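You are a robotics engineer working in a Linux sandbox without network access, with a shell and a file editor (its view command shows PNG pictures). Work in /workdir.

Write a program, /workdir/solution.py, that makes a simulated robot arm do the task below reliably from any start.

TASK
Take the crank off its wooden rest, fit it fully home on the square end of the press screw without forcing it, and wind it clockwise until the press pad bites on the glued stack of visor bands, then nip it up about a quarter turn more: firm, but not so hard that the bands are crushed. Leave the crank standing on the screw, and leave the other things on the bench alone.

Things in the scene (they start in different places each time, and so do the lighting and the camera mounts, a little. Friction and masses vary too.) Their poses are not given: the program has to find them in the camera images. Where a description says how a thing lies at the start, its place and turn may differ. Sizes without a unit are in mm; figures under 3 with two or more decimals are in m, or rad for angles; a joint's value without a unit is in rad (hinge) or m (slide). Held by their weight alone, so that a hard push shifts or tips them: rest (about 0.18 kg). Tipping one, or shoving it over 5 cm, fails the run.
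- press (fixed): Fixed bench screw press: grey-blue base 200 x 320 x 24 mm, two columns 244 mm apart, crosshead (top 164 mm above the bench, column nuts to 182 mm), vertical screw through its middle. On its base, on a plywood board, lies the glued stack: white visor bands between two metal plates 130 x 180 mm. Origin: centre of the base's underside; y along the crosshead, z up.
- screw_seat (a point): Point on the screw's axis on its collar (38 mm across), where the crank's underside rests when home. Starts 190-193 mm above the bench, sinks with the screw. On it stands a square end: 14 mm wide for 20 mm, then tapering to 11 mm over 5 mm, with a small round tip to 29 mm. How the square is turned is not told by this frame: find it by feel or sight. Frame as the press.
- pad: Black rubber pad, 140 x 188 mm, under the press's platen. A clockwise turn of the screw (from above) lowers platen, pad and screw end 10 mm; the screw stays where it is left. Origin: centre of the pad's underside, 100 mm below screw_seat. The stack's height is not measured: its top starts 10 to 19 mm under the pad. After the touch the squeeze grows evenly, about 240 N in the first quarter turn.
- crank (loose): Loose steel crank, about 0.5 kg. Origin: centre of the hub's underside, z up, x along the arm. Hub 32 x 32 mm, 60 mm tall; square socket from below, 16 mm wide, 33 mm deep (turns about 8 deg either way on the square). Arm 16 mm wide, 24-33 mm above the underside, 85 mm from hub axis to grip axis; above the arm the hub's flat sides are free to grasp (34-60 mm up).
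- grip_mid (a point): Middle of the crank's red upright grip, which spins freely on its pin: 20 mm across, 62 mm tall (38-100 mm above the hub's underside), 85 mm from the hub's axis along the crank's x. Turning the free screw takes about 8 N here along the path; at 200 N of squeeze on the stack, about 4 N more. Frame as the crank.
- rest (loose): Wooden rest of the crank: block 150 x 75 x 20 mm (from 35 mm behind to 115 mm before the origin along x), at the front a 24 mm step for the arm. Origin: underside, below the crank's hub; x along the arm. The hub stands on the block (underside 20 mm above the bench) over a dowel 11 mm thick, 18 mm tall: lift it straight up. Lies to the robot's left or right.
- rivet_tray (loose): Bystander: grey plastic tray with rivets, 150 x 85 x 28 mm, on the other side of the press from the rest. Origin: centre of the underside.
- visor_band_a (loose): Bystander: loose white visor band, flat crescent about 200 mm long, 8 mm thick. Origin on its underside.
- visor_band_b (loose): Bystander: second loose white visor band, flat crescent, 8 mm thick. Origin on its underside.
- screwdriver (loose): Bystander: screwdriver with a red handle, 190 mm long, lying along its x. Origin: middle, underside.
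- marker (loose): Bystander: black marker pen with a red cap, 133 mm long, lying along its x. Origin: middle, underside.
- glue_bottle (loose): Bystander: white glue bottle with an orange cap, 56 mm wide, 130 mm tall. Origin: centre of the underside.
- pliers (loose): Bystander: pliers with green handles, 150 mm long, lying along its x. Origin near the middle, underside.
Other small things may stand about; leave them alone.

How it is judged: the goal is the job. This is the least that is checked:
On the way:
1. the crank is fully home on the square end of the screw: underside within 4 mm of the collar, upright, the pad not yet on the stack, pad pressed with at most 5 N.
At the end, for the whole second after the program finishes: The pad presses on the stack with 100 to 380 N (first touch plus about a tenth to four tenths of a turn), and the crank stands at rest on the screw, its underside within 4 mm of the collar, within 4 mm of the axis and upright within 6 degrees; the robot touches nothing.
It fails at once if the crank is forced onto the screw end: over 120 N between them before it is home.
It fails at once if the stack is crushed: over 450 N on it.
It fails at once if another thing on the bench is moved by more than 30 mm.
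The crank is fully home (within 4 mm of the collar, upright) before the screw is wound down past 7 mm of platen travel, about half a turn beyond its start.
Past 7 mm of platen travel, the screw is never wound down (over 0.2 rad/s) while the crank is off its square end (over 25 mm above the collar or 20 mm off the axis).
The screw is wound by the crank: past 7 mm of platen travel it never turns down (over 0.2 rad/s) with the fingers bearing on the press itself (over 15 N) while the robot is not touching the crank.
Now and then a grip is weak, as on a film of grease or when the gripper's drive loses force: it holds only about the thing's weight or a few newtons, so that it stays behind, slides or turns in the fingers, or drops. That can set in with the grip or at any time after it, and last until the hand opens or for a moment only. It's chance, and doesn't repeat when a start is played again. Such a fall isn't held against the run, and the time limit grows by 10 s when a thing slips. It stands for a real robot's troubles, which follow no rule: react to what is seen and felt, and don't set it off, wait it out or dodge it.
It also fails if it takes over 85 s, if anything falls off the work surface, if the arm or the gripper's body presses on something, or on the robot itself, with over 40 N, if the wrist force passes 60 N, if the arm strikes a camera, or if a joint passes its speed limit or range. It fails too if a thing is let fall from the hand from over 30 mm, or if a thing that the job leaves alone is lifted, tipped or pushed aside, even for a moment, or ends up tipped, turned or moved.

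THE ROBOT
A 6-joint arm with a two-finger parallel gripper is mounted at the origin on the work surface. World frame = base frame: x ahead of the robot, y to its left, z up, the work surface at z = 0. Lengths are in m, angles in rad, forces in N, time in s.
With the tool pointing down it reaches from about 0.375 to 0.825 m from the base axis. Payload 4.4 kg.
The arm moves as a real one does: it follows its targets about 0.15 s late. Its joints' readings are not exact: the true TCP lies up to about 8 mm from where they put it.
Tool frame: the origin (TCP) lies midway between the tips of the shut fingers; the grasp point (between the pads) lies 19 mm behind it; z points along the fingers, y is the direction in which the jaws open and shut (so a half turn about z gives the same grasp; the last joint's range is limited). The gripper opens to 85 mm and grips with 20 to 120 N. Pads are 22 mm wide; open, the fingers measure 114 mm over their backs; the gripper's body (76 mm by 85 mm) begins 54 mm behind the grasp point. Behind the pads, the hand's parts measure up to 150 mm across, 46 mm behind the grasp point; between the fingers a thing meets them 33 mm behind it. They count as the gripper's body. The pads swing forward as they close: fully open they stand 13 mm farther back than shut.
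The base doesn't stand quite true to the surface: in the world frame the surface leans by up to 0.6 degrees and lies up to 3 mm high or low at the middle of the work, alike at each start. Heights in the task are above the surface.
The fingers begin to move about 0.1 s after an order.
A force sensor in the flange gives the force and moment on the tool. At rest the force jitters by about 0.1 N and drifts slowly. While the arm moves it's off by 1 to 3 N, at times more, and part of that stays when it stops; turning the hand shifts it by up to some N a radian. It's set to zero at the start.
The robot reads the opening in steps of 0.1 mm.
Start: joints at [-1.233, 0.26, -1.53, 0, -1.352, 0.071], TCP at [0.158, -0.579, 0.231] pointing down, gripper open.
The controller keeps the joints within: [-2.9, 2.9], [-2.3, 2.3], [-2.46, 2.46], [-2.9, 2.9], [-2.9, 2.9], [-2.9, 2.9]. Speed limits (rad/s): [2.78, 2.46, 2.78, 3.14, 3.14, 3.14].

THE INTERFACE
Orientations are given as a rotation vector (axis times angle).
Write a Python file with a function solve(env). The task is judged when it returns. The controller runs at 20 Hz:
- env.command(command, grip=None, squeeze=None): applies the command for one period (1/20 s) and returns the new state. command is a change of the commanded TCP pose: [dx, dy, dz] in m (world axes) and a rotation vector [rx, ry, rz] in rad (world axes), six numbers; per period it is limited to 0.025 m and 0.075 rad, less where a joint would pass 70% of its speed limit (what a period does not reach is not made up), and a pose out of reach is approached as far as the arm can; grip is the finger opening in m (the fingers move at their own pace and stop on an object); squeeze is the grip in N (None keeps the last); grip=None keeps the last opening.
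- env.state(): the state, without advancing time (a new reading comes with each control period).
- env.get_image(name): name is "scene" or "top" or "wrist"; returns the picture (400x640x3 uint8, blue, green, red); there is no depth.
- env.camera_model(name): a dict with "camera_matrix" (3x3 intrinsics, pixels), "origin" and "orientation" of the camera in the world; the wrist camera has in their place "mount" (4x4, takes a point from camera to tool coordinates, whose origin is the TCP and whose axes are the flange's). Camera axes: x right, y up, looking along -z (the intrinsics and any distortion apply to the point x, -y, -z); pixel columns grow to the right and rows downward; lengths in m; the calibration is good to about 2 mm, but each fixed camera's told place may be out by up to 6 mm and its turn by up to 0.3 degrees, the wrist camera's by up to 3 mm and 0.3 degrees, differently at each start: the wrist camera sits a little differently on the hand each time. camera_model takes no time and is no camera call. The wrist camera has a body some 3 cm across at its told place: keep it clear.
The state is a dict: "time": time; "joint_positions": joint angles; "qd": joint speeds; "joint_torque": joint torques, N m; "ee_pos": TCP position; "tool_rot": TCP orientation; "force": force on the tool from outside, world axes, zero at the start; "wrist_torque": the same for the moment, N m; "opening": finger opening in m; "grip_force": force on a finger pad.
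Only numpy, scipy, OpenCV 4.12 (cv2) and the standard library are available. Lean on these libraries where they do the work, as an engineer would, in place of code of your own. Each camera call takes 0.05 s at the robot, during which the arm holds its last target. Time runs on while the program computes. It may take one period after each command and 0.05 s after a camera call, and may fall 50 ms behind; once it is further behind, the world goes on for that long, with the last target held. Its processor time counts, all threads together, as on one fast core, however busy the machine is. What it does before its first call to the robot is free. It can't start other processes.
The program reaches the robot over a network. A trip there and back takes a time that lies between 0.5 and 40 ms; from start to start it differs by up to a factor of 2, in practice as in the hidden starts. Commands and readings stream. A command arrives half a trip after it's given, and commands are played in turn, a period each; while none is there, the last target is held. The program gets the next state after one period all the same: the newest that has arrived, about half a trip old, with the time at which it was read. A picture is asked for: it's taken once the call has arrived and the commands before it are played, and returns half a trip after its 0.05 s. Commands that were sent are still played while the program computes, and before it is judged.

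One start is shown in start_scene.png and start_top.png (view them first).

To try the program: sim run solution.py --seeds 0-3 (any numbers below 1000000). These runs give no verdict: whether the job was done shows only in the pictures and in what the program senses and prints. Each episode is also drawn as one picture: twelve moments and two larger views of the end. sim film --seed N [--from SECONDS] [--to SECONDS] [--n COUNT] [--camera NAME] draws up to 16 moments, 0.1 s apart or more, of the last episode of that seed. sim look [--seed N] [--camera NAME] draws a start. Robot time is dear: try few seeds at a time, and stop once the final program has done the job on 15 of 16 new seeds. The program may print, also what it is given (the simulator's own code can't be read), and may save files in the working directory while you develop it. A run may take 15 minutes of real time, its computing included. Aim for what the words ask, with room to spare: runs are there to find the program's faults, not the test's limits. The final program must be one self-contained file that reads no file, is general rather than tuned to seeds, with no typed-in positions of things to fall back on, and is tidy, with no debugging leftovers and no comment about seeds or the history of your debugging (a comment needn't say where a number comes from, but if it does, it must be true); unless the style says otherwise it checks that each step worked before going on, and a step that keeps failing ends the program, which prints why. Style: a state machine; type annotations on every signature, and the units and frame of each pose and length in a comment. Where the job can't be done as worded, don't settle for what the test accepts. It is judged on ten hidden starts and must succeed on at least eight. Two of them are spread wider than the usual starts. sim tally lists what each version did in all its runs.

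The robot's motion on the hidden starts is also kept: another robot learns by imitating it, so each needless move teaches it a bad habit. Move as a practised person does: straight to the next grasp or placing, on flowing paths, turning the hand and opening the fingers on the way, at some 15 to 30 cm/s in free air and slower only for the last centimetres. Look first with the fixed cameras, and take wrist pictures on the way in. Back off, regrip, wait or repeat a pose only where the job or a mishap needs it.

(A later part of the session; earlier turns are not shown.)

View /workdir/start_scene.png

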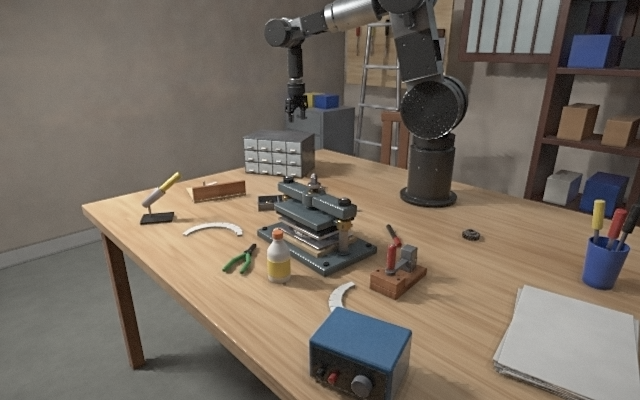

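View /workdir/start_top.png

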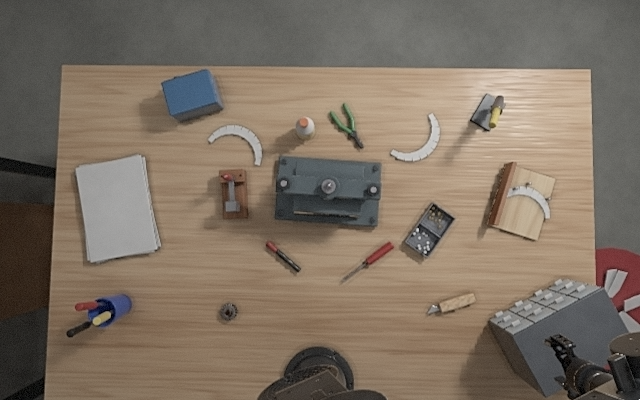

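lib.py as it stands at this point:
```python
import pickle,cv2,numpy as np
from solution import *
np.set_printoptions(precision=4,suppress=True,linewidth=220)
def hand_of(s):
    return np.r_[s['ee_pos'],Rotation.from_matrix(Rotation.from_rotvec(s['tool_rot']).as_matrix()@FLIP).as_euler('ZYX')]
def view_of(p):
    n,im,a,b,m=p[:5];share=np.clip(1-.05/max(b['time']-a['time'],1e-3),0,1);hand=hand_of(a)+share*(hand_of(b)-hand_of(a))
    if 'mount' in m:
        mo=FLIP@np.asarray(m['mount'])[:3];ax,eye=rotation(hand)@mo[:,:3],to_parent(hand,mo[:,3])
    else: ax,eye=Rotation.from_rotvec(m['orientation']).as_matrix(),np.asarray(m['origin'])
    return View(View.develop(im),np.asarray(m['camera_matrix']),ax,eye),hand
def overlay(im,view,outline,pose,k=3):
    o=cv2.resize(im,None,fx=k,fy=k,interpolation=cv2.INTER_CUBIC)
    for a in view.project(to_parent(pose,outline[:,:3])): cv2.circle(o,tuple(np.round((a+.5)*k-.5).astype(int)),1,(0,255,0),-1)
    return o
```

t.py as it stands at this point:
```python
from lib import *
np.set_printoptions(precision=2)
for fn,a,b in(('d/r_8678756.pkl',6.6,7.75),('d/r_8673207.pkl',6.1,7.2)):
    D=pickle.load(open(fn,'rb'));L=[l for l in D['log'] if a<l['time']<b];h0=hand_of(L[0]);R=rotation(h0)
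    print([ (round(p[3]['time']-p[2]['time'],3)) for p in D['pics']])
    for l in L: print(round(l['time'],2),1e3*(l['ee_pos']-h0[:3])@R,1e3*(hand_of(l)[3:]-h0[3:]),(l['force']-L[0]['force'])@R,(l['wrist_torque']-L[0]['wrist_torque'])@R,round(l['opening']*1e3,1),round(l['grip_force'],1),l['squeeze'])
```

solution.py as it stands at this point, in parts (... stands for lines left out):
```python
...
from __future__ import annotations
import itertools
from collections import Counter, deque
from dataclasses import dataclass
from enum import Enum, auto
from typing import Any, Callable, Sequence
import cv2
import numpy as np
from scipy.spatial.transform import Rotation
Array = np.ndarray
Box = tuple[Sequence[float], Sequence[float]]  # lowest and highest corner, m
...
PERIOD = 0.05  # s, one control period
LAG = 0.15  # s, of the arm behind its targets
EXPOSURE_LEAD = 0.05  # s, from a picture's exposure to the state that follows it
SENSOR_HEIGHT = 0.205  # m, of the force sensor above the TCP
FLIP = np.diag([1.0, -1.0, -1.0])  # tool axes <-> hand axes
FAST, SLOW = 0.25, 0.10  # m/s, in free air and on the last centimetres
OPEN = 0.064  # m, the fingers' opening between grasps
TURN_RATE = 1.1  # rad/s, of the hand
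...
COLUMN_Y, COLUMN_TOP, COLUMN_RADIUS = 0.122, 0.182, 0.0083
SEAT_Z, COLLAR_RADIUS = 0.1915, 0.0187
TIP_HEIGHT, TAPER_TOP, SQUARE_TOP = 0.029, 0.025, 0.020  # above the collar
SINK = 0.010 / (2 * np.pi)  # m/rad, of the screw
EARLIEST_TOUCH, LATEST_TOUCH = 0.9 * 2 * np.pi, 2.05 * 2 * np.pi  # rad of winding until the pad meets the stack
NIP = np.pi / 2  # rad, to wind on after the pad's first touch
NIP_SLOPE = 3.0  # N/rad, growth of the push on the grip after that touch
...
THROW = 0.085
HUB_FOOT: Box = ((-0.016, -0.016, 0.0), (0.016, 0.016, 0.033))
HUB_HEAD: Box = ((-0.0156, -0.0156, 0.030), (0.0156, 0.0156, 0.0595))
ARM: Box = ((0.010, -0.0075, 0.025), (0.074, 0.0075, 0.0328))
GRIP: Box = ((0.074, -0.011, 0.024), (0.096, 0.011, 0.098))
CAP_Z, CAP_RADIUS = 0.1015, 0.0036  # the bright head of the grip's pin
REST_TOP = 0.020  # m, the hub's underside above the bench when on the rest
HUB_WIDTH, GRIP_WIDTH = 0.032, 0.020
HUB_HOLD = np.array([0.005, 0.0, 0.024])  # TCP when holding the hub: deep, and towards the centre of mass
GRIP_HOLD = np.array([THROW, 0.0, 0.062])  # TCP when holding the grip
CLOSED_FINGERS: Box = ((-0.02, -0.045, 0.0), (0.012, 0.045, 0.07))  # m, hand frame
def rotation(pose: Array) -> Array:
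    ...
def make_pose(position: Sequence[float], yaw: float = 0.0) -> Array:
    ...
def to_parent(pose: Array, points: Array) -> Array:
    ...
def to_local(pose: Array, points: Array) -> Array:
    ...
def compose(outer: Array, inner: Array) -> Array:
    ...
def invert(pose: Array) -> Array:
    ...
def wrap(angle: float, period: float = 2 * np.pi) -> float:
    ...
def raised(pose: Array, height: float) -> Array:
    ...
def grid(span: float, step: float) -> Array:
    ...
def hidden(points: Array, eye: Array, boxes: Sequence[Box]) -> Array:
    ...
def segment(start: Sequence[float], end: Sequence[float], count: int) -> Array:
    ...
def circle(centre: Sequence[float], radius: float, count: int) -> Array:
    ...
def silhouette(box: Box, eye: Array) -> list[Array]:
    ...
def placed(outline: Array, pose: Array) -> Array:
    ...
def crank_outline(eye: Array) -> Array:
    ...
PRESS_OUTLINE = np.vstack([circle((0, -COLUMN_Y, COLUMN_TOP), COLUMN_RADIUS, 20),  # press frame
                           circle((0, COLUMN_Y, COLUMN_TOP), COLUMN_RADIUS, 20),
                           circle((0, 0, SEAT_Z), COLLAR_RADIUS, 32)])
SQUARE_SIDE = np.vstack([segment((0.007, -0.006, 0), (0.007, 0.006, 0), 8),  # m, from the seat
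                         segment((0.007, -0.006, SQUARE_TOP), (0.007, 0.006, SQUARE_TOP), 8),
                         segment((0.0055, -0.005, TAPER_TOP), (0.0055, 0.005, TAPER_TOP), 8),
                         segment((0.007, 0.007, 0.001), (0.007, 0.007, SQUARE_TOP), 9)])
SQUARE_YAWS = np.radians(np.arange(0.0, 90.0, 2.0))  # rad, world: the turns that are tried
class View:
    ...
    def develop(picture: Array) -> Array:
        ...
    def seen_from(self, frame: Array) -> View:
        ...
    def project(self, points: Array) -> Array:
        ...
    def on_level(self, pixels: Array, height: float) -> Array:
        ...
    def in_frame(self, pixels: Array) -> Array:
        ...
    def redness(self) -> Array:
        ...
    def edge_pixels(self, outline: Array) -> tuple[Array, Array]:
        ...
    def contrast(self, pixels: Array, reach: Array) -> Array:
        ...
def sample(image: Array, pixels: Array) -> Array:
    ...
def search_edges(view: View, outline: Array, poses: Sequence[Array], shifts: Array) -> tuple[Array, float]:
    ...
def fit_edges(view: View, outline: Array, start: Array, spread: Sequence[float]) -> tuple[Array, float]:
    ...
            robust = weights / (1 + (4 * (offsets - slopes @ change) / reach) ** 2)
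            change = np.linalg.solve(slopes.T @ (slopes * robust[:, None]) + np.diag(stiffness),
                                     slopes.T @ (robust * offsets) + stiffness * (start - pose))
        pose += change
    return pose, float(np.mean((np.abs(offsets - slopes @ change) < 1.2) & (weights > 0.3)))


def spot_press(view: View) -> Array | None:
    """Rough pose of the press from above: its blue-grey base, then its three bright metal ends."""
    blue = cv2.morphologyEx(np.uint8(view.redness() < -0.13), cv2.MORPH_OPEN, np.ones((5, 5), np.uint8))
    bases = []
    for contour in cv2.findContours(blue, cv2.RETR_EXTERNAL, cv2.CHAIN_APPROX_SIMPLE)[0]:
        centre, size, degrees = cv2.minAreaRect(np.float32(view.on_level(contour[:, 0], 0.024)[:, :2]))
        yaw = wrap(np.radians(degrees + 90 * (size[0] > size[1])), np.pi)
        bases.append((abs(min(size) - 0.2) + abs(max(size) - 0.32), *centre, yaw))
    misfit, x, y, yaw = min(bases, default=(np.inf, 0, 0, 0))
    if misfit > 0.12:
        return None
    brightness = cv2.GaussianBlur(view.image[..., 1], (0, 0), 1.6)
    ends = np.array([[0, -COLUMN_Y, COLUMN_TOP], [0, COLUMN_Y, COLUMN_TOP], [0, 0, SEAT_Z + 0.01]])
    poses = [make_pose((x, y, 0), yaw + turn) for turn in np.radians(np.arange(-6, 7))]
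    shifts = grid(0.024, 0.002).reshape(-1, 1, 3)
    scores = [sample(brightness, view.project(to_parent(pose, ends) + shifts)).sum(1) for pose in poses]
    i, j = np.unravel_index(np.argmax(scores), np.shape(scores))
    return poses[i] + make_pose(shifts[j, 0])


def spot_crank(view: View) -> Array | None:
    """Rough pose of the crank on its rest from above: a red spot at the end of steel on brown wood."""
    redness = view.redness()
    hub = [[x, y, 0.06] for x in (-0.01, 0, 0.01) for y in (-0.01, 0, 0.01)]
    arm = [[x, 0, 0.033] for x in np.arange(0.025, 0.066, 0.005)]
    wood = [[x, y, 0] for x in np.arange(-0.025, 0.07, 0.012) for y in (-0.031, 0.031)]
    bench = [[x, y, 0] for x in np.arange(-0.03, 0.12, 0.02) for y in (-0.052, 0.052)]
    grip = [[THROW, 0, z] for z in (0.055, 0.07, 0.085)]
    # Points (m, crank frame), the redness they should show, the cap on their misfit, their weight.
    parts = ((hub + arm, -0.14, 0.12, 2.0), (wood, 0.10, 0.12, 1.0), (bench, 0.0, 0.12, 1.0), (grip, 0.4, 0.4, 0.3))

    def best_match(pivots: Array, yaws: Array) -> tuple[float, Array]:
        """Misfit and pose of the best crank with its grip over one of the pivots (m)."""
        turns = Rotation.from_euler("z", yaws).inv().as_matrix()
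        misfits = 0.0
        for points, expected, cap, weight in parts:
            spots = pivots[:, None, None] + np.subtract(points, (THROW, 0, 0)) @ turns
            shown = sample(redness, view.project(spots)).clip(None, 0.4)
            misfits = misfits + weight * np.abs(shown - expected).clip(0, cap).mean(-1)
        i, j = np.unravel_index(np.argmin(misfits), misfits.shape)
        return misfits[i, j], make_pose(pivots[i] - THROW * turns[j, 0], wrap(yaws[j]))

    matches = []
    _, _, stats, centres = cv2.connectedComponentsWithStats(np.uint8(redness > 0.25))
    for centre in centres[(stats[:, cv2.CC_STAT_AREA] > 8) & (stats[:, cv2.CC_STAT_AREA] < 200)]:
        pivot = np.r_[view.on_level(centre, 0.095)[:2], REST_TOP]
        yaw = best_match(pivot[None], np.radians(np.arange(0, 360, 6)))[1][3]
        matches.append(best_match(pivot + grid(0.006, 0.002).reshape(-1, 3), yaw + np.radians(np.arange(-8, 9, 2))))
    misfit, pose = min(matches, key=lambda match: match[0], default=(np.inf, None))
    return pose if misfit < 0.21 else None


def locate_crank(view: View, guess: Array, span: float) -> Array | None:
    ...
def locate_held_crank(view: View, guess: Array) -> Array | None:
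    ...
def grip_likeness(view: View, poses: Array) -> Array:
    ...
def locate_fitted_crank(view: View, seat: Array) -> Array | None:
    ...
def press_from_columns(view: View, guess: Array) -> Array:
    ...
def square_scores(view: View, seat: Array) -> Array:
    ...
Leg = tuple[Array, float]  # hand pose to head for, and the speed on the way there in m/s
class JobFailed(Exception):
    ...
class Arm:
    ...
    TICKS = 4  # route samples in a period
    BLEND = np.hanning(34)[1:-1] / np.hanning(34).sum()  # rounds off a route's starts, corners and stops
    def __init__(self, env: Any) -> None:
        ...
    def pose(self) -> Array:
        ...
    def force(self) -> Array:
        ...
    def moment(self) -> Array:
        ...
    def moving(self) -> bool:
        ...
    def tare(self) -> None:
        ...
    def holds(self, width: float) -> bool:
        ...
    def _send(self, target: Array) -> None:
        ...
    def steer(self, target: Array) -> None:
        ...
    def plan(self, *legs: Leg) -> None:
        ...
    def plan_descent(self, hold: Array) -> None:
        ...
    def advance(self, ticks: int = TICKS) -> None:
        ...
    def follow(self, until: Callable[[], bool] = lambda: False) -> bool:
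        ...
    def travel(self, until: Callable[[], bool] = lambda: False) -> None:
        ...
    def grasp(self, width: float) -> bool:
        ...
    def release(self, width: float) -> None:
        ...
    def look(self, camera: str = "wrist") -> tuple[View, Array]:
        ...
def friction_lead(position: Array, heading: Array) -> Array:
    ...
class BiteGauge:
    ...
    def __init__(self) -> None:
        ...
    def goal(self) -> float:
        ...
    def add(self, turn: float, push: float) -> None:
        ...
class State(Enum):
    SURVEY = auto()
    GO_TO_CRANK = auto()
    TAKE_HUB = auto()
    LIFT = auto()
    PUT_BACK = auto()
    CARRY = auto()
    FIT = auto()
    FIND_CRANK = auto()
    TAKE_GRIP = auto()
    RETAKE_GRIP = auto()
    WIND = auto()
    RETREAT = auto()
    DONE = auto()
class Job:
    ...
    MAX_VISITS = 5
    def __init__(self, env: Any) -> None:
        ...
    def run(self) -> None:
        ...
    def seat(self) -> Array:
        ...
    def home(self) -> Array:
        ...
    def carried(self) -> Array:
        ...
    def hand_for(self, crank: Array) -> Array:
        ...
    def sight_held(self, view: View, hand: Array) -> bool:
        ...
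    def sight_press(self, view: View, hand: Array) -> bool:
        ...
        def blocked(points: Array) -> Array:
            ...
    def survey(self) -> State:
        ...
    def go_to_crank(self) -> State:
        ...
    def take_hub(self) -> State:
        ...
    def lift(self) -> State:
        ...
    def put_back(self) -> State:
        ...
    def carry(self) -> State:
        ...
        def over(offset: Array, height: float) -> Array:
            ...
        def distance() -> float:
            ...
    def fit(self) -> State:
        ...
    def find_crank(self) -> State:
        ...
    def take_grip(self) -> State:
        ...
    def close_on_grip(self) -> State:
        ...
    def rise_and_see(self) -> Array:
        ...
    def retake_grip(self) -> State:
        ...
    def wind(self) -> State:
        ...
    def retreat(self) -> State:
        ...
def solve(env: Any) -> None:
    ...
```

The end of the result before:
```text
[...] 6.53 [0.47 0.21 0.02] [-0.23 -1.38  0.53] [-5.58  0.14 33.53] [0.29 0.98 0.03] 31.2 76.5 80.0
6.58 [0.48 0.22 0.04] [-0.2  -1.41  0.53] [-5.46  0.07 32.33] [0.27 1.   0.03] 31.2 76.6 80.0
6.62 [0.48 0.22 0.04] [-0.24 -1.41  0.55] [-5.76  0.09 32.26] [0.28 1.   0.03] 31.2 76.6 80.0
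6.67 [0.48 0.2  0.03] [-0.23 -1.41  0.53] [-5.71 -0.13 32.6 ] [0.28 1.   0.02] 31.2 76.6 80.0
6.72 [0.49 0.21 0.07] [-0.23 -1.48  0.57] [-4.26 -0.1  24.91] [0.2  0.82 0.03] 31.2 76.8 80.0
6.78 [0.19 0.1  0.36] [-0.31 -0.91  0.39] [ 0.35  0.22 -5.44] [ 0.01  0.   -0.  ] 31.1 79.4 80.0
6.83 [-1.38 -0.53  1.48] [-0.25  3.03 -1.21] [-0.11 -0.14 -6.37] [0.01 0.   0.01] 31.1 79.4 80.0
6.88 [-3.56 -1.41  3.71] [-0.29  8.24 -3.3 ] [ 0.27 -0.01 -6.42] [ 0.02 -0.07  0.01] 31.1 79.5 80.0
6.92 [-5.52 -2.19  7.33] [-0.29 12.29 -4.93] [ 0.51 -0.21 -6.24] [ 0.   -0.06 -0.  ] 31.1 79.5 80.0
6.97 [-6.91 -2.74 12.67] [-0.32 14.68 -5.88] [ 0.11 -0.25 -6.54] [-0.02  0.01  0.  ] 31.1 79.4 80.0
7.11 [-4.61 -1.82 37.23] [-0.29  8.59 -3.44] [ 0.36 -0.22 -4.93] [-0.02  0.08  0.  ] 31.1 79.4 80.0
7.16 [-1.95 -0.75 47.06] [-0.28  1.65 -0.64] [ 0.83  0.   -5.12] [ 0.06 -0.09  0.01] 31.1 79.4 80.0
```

```bash
cd /workdir; cat > t.py <<'E'
from lib import *
import glob
c=[]
for fn in ['d/r_8667440.pkl','d/r_8678756.pkl','d/r_8674707.pkl']:
    P=pickle.load(open(fn,'rb'))['pics'];v,_=view_of(P[0]);r=v.redness()
    c.append(np.hstack([P[0][1],cv2.cvtColor(np.uint8(r<-.13)*255,cv2.COLOR_GRAY2BGR),cv2.cvtColor(np.uint8(np.clip((r+.35)*400,0,255)),cv2.COLOR_GRAY2BGR)]))
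cv2.imwrite('m.png',np.vstack(c))
E
python3 t.py
```

View /workdir/m.png

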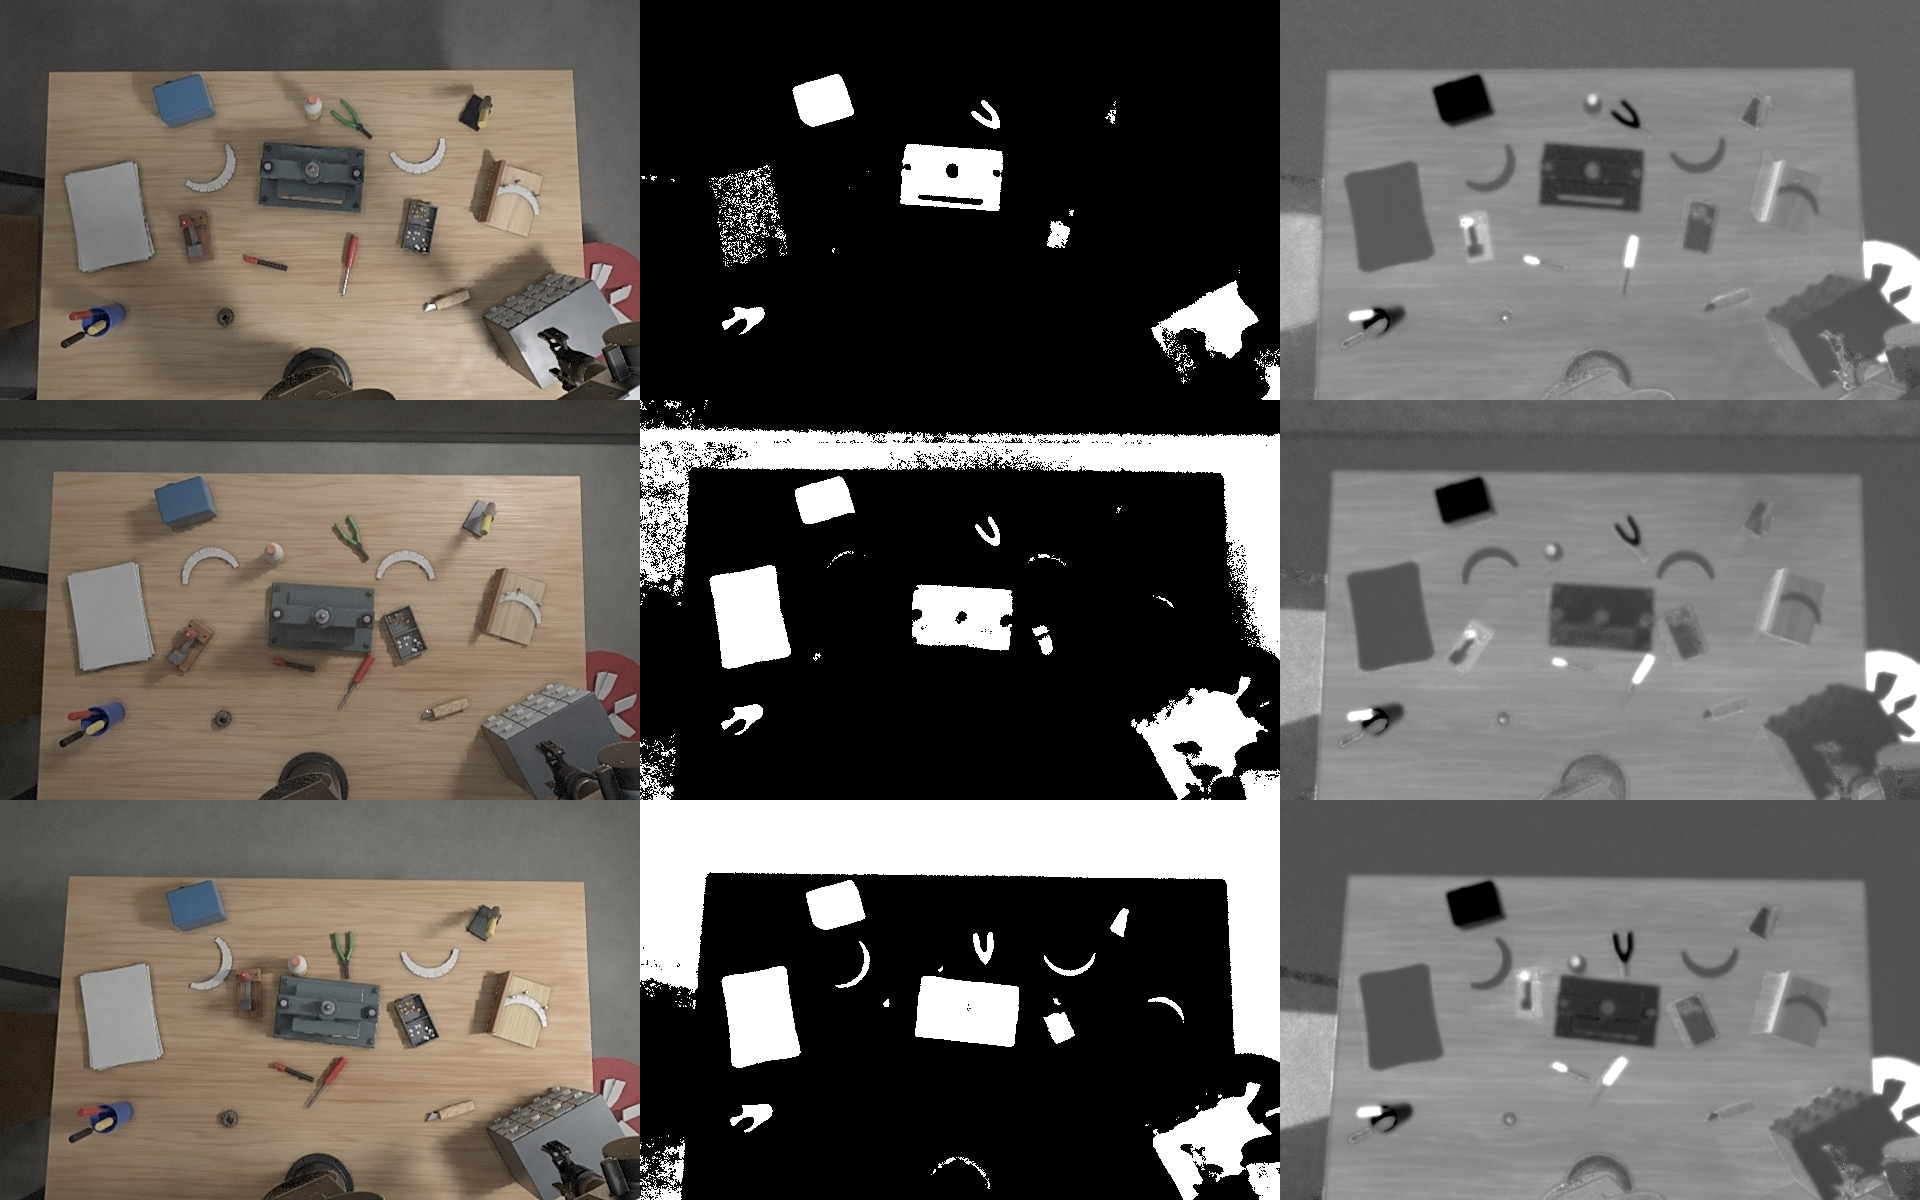

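```bash
cd /workdir; python3 - <<'E'
s=open('solution.py').read()
i=s.index("def spot_press");j=s.index("def spot_crank")
s=s[:i]+'''def spot_press(view: View) -> Array | None:
    """Rough pose of the press from above: a blue-grey oblong with three bright metal ends along it."""
    reach = grid(0.9, 0.01)[:, 90:] + (0, 0, 0.024)  # m, world: the half plane ahead, at the base's top
    blueness = sample(np.clip(-0.08 - view.redness(), 0, 0.13), view.project(reach))
    yaws, matches = np.radians(np.arange(-90, 90, 6)), []
    for yaw in yaws:
        outside = np.max(np.abs(grid(0.22, 0.01)[..., :2] @ rotation(make_pose((0, 0, 0), yaw))[:2, :2]) - (0.1, 0.16), axis=2)
        matches.append(cv2.filter2D(blueness, -1, np.float32(2.0 * (outside < 0) - (outside < 0.035))))
    match, turn = np.max(matches, axis=0), np.argmax(matches, axis=0)

    green = np.ascontiguousarray(view.image[..., 1])
    spots = cv2.GaussianBlur(green, (0, 0), 1.3) - cv2.GaussianBlur(green, (0, 0), 3.5)
    ends = np.array([[0, -COLUMN_Y, COLUMN_TOP], [0, COLUMN_Y, COLUMN_TOP], [0, 0, SEAT_Z + 0.01]])
    shifts = grid(0.024, 0.002).reshape(-1, 1, 3)
    for _ in range(3):  # the likeliest oblongs in turn
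        peak = np.unravel_index(match.argmax(), match.shape)
        poses = [make_pose(reach[peak] * (1, 1, 0), yaws[turn[peak]] + extra) for extra in np.radians(np.arange(-8, 9))]
        brightness = np.array([sample(spots, view.project(to_parent(pose, ends) + shifts)) for pose in poses])
        i, j = np.unravel_index(brightness.sum(2).argmax(), brightness.shape[:2])
        DBG.append((match.max(), *brightness[i, j]))
        if brightness[i, j].min() > 0.3:
            return poses[i] + make_pose(shifts[j, 0])
        match[np.linalg.norm(reach - reach[peak], axis=2) < 0.2] = -np.inf
    return None


DBG = []


'''+s[j:]
s=s.replace("    return pose if misfit < 0.21 else None","    DBG.append(sorted(m[0] for m in matches)[:2])\n    return pose if misfit < 0.21 else None")
open('solution.py','w').write(s)
E
mkdir -p tops; for s in $(seq 100 149); do f=$(sim look --seed $s --camera top | sed 's/picture: //'); mv $f tops/$s.png; done
cat > ttop.py <<'E'
from lib import *
import glob,time,solution
np.set_printoptions(precision=2)
P=pickle.load(open('d/r_8667440.pkl','rb'))['pics'];c=[]
for f in sorted(glob.glob('tops/*.png'))+[f'pics/look_{i}.png' for i in [1,2,3,4,5,6,9,10,11,12,13,14]]:
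    im=cv2.imread(f);t=time.time();v,_=view_of(('top',im)+P[0][2:]);solution.DBG.clear()
    p=spot_press(v);t1=time.time();k=spot_crank(v);print(f,None if p is None else p[[0,1,3]],None if k is None else k[[0,1,3]],*[np.array(d) for d in solution.DBG],round(t1-t,3),round(time.time()-t1,3))
    if p is not None:
        for a in v.project(to_parent(p,[[0,-.122,.182],[0,.122,.182],[0,0,.2]])): cv2.circle(im,tuple(np.round(a).astype(int)),6,(0,255,0))
    if k is not None:
        for a in v.project(to_parent(k,[[0,0,.06],[.085,0,.09]])): cv2.circle(im,tuple(np.round(a).astype(int)),8,(0,255,255))
    c.append(im[110:300,150:490])
c=c[:48]
cv2.imwrite('m.png',np.vstack([np.hstack(c[i:i+6]) for i in range(0,48,6)]))
E
python3 ttop.py
```

View /workdir/m.png

```text
tops/100.png [ 0.59  0.01 -0.17] None [43.31  1.51  1.71  0.51] [0.22 0.22] 0.283 0.012
tops/101.png [ 0.62 -0.1   0.03] [ 0.48  0.17 -0.07] [71.48  2.45  2.26  0.63] [0.14 0.23] 0.259 0.013
tops/102.png [ 0.48  0.04 -0.07] [0.41 0.38 0.21] [53.87  1.6   1.86  0.51] [0.17 0.22] 0.26 0.01
tops/103.png [ 0.48 -0.09  0.14] [ 0.4   0.31 -0.17] [71.13  1.68  2.05  0.99] [0.13 0.25] 0.264 0.01
tops/104.png [0.54 0.05 0.03] [ 0.58 -0.19 -0.07] [66.1   1.78  1.78  0.51] [0.16 0.24] 0.267 0.037
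tops/105.png [ 0.18 -0.9  -0.54] [ 0.43 -0.27 -0.24] [73.87  2.    1.77 -0.02] [49.65  0.29  0.76  0.61] [44.02  0.47  0.51  0.71] [0.1  0.27] 0.275 0.017
tops/106.png [0.53 0.03 0.  ] [ 0.47 -0.35  0.35] [74.11  2.34  2.18  0.31] [0.11 0.26] 0.308 0.025
tops/107.png [0.68 0.04 0.09] [0.47 0.28 0.21] [69.58  1.83  2.26  0.31] [0.1  0.25] 0.275 0.016
tops/108.png [0.59 0.07 0.1 ] [ 0.4  -0.22 -0.03] [67.84  2.23  2.11  0.46] [0.15 0.23] 0.261 0.013
tops/109.png None [ 0.56 -0.24  0.17] [72.67  2.65  2.44  0.1 ] [32.22  0.21  0.82  0.61] [28.87  0.26  1.98  1.09] [0.12 0.23] 0.273 0.014
tops/110.png [ 0.69 -0.01 -0.02] [ 0.44 -0.27 -0.28] [68.26  1.77  2.18  0.67] [0.11 0.25] 0.278 0.027
tops/111.png [ 0.45 -0.06  0.07] [ 0.54  0.25 -0.28] [71.66  1.74  2.06  0.41] [0.12 0.24] 0.332 0.024
tops/112.png [0.65 0.05 0.07] [ 0.43 -0.39 -0.38] [72.88  2.02  2.38  1.24] [0.11 0.26] 0.338 0.028
tops/113.png [ 0.62 -0.09  0.1 ] [ 0.37 -0.41 -0.38] [48.47  1.72  1.91  0.34] [0.18 0.19] 0.35 0.025
tops/114.png [ 0.67 -0.15  0.05] [0.52 0.24 0.07] [69.91  2.44  1.85  0.86] [0.1  0.23] 0.338 0.029
tops/115.png [ 0.16 -0.77  0.52] [ 0.41 -0.32  0.77] [68.16  2.05  2.02  0.25] [31.95  0.13  0.3   0.02] [27.98  1.03  1.35  0.64] [0.15 0.23] 0.354 0.035
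tops/116.png [ 0.7   0.04 -0.19] [0.23 0.58 1.61] [46.    1.89  1.77  0.43] [0.16 0.33] 0.37 0.013
tops/117.png [ 0.48  0.06 -0.07] [ 0.39 -0.27  0.35] [72.9   2.24  2.43  0.36] [0.14 0.26] 0.381 0.031
tops/118.png [ 0.69 -0.09 -0.09] [ 0.56  0.22 -0.21] [66.9   1.45  2.08  0.57] [0.15 0.23] 0.382 0.031
tops/119.png [ 0.67 -0.1  -0.02] [ 0.41 -0.39 -0.38] [60.86  2.31  2.25  0.39] [0.16 0.25] 0.33 0.028
tops/120.png [0.67 0.04 0.05] [ 0.41  0.25 -0.1 ] [64.72  2.22  2.3   0.47] [0.14 0.25] 0.267 0.013
tops/121.png [ 0.44 -0.11  0.03] [0.4  0.29 0.49] [56.5   1.28  1.42  0.8 ] [0.17 0.21] 0.277 0.021
tops/122.png [ 0.5   0.6  -1.27] None [47.88  1.52  2.02 -0.21] [35.92  0.41  0.72  0.64] [0.26 0.33] 0.282 0.008
tops/123.png [ 0.53 -0.06 -0.07] [0.47 0.36 0.28] [66.92  1.46  2.38  0.39] [0.17 0.26] 0.261 0.066
tops/124.png [ 0.5   0.6  -1.29] [0.43 0.22 0.03] [69.97  2.24  2.31  0.16] [37.17  0.21  0.32  0.13] [28.77  0.34  0.8   0.63] [0.15 0.24] 0.275 0.013
tops/125.png [ 0.66  0.06 -0.12] None [50.88  2.03  2.08  0.76] [0.23 0.25] 0.264 0.011
tops/126.png [ 0.58 -0.05  0.09] [ 0.51  0.41 -0.52] [68.75  2.16  2.    0.49] [0.13 0.23] 0.273 0.018
tops/127.png [ 0.45 -0.1   0.14] [0.38 0.33 0.45] [65.89  2.03  2.3   0.53] [0.12 0.2 ] 0.287 0.014
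tops/128.png [ 0.71  0.05 -0.05] [ 0.43 -0.24  0.66] [65.13  2.1   1.86  0.47] [0.17 0.24] 0.286 0.02
tops/129.png [ 0.52 -0.12  0.17] [0.46 0.19 0.07] [67.03  1.64  1.89  0.92] [0.2  0.23] 0.299 0.024
tops/130.png [ 0.52 -0.07 -0.07] [ 0.46 -0.37  0.1 ] [69.48  1.67  2.49  0.52] [0.14 0.25] 0.287 0.013
tops/131.png [ 0.61 -0.08 -0.16] [0.42 0.31 0.24] [72.82  1.75  2.37  0.9 ] [0.12 0.25] 0.28 0.016
tops/132.png [ 0.55 -0.03  0.16] [ 0.41 -0.35  0.31] [61.43  1.99  2.2   0.36] [0.18 0.23] 0.272 0.018
tops/133.png [ 0.57 -0.05 -0.09] [ 0.55  0.28 -0.63] [45.14  1.27  1.84  0.69] [0.18 0.23] 0.275 0.02
tops/134.png [0.67 0.04 0.16] [ 0.35 -0.38  0.31] [56.78  1.39  2.3   0.37] [0.13 0.26] 0.28 0.014
tops/135.png [0.68 0.01 0.  ] [ 0.51  0.3  -0.73] [61.78  1.15  1.61  0.86] [0.14 0.24] 0.279 0.014
tops/136.png [ 0.67  0.09 -0.16] [ 0.44  0.33 -0.07] [49.93  2.03  1.65  0.58] [0.18 0.24] 0.273 0.011
tops/137.png [ 0.68 -0.06  0.05] [ 0.41 -0.39 -0.38] [68.72  2.16  2.68  0.56] [0.11 0.28] 0.274 0.012
tops/138.png None None [36.56  1.34  2.24  0.28] [33.47  0.07  0.24  0.66] [21.18  1.41  0.78 -0.03] [0.23 0.32] 0.324 0.017
tops/139.png [ 0.57  0.06 -0.21] [ 0.5  -0.31  0.07] [59.07  0.8   2.08  0.84] [0.16 0.21] 0.318 0.013
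tops/140.png [ 0.51  0.65 -1.48] [ 0.53  0.24 -0.21] [71.63  2.34  1.98  0.29] [36.21  0.13 -0.    0.21] [30.72  0.49  0.54  0.66] [0.12 0.23] 0.278 0.01
tops/141.png [ 0.49  0.01 -0.21] [ 0.42 -0.43  0.35] [73.99  2.11  2.48  1.38] [0.13 0.25] 0.269 0.012
tops/142.png [0.56 0.08 0.17] [ 0.52 -0.31  0.63] [69.08  1.94  2.24  0.53] [0.16 0.24] 0.269 0.016
tops/143.png [ 0.56 -0.02  0.07] [ 0.61 -0.31  0.56] [67.8   2.5   2.19  0.36] [0.18 0.2 ] 0.271 0.023
tops/144.png [ 0.47  0.64 -1.26] [0.48 0.39 0.24] [54.78  1.84  1.8   0.11] [44.38  0.01  0.21  0.42] [33.57  0.52  0.7   0.58] [0.16 0.25] 0.312 0.015
tops/145.png [ 0.46 -0.12  0.02] [0.36 0.24 0.28] [62.9   2.63  1.85  0.7 ] [0.21 0.26] 0.295 0.022
tops/146.png [ 0.51  0.09 -0.09] [ 0.49 -0.21  0.17] [64.06  1.65  1.65  0.7 ] [0.18 0.26] 0.294 0.014
tops/147.png [0.66 0.08 0.02] [ 0.47 -0.31 -0.07] [68.79  2.18  2.36  0.55] [0.13 0.21] 0.295 0.019
tops/148.png [0.57 0.09 0.07] [ 0.4  -0.4   0.45] [69.88  1.85  1.64  1.03] [0.11 0.24] 0.295 0.018
tops/149.png [0.66 0.05 0.07] [ 0.5  -0.24  0.38] [67.39  1.9   1.86  1.35] [0.14 0.24] 0.293 0.022
pics/look_1.png [ 0.65 -0.02 -0.16] [0.33 0.36 0.17] [72.68  2.13  2.46  0.4 ] [0.11 0.26] 0.291 0.018
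pics/look_2.png [0.62 0.1  0.19] [ 0.57 -0.23 -0.14] [68.32  1.88  1.47  0.33] [0.12 0.26] 0.295 0.022
pics/look_3.png [ 0.67  0.07 -0.21] [0.37 0.27 0.17] [68.64  1.61  2.41  0.91] [0.13 0.23] 0.292 0.026
pics/look_4.png [ 0.54 -0.03 -0.16] [0.44 0.28 0.28] [71.14  1.87  2.17  0.67] [0.12 0.24] 0.289 0.017
pics/look_5.png [ 0.5   0.6  -1.33] [0.55 0.2  0.03] [71.66  1.64  2.15  0.11] [43.06 -0.1   0.06  0.45] [37.53  0.5   0.83  0.59] [0.13 0.26] 0.303 0.017
pics/look_6.png [ 0.63  0.01 -0.09] [0.41 0.36 0.21] [64.78  1.86  2.18  0.42] [0.14 0.25] 0.29 0.018
pics/look_9.png [ 0.5   0.63 -1.31] [ 0.39  0.41 -0.66] [53.79  1.82  2.11  0.22] [35.63  0.66  0.62  0.63] [0.15 0.24] 0.303 0.015
pics/look_10.png [ 0.6   0.03 -0.16] [ 0.53 -0.37  0.91] [70.37  2.19  2.23  0.34] [0.12 0.26] 0.308 0.023
pics/look_11.png [ 0.47 -0.02  0.07] [ 0.39  0.34 -0.21] [74.11  2.38  2.67  0.64] [0.11 0.26] 0.302 0.022
pics/look_12.png [ 0.58  0.02 -0.1 ] [ 0.46 -0.32 -0.24] [72.39  1.88  2.46  0.58] [0.11 0.22] 0.287 0.014
pics/look_13.png [ 0.54  0.63 -1.29] [ 0.45 -0.35 -0.1 ] [63.34  1.45  1.96  0.23] [39.23  0.41  0.79  0.55] [0.16 0.24] 0.302 0.017
pics/look_14.png [ 0.43  0.06 -0.19] [ 0.4  -0.42 -0.28] [73.    1.8   2.23  0.86] [0.14 0.28] 0.317 0.021
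```

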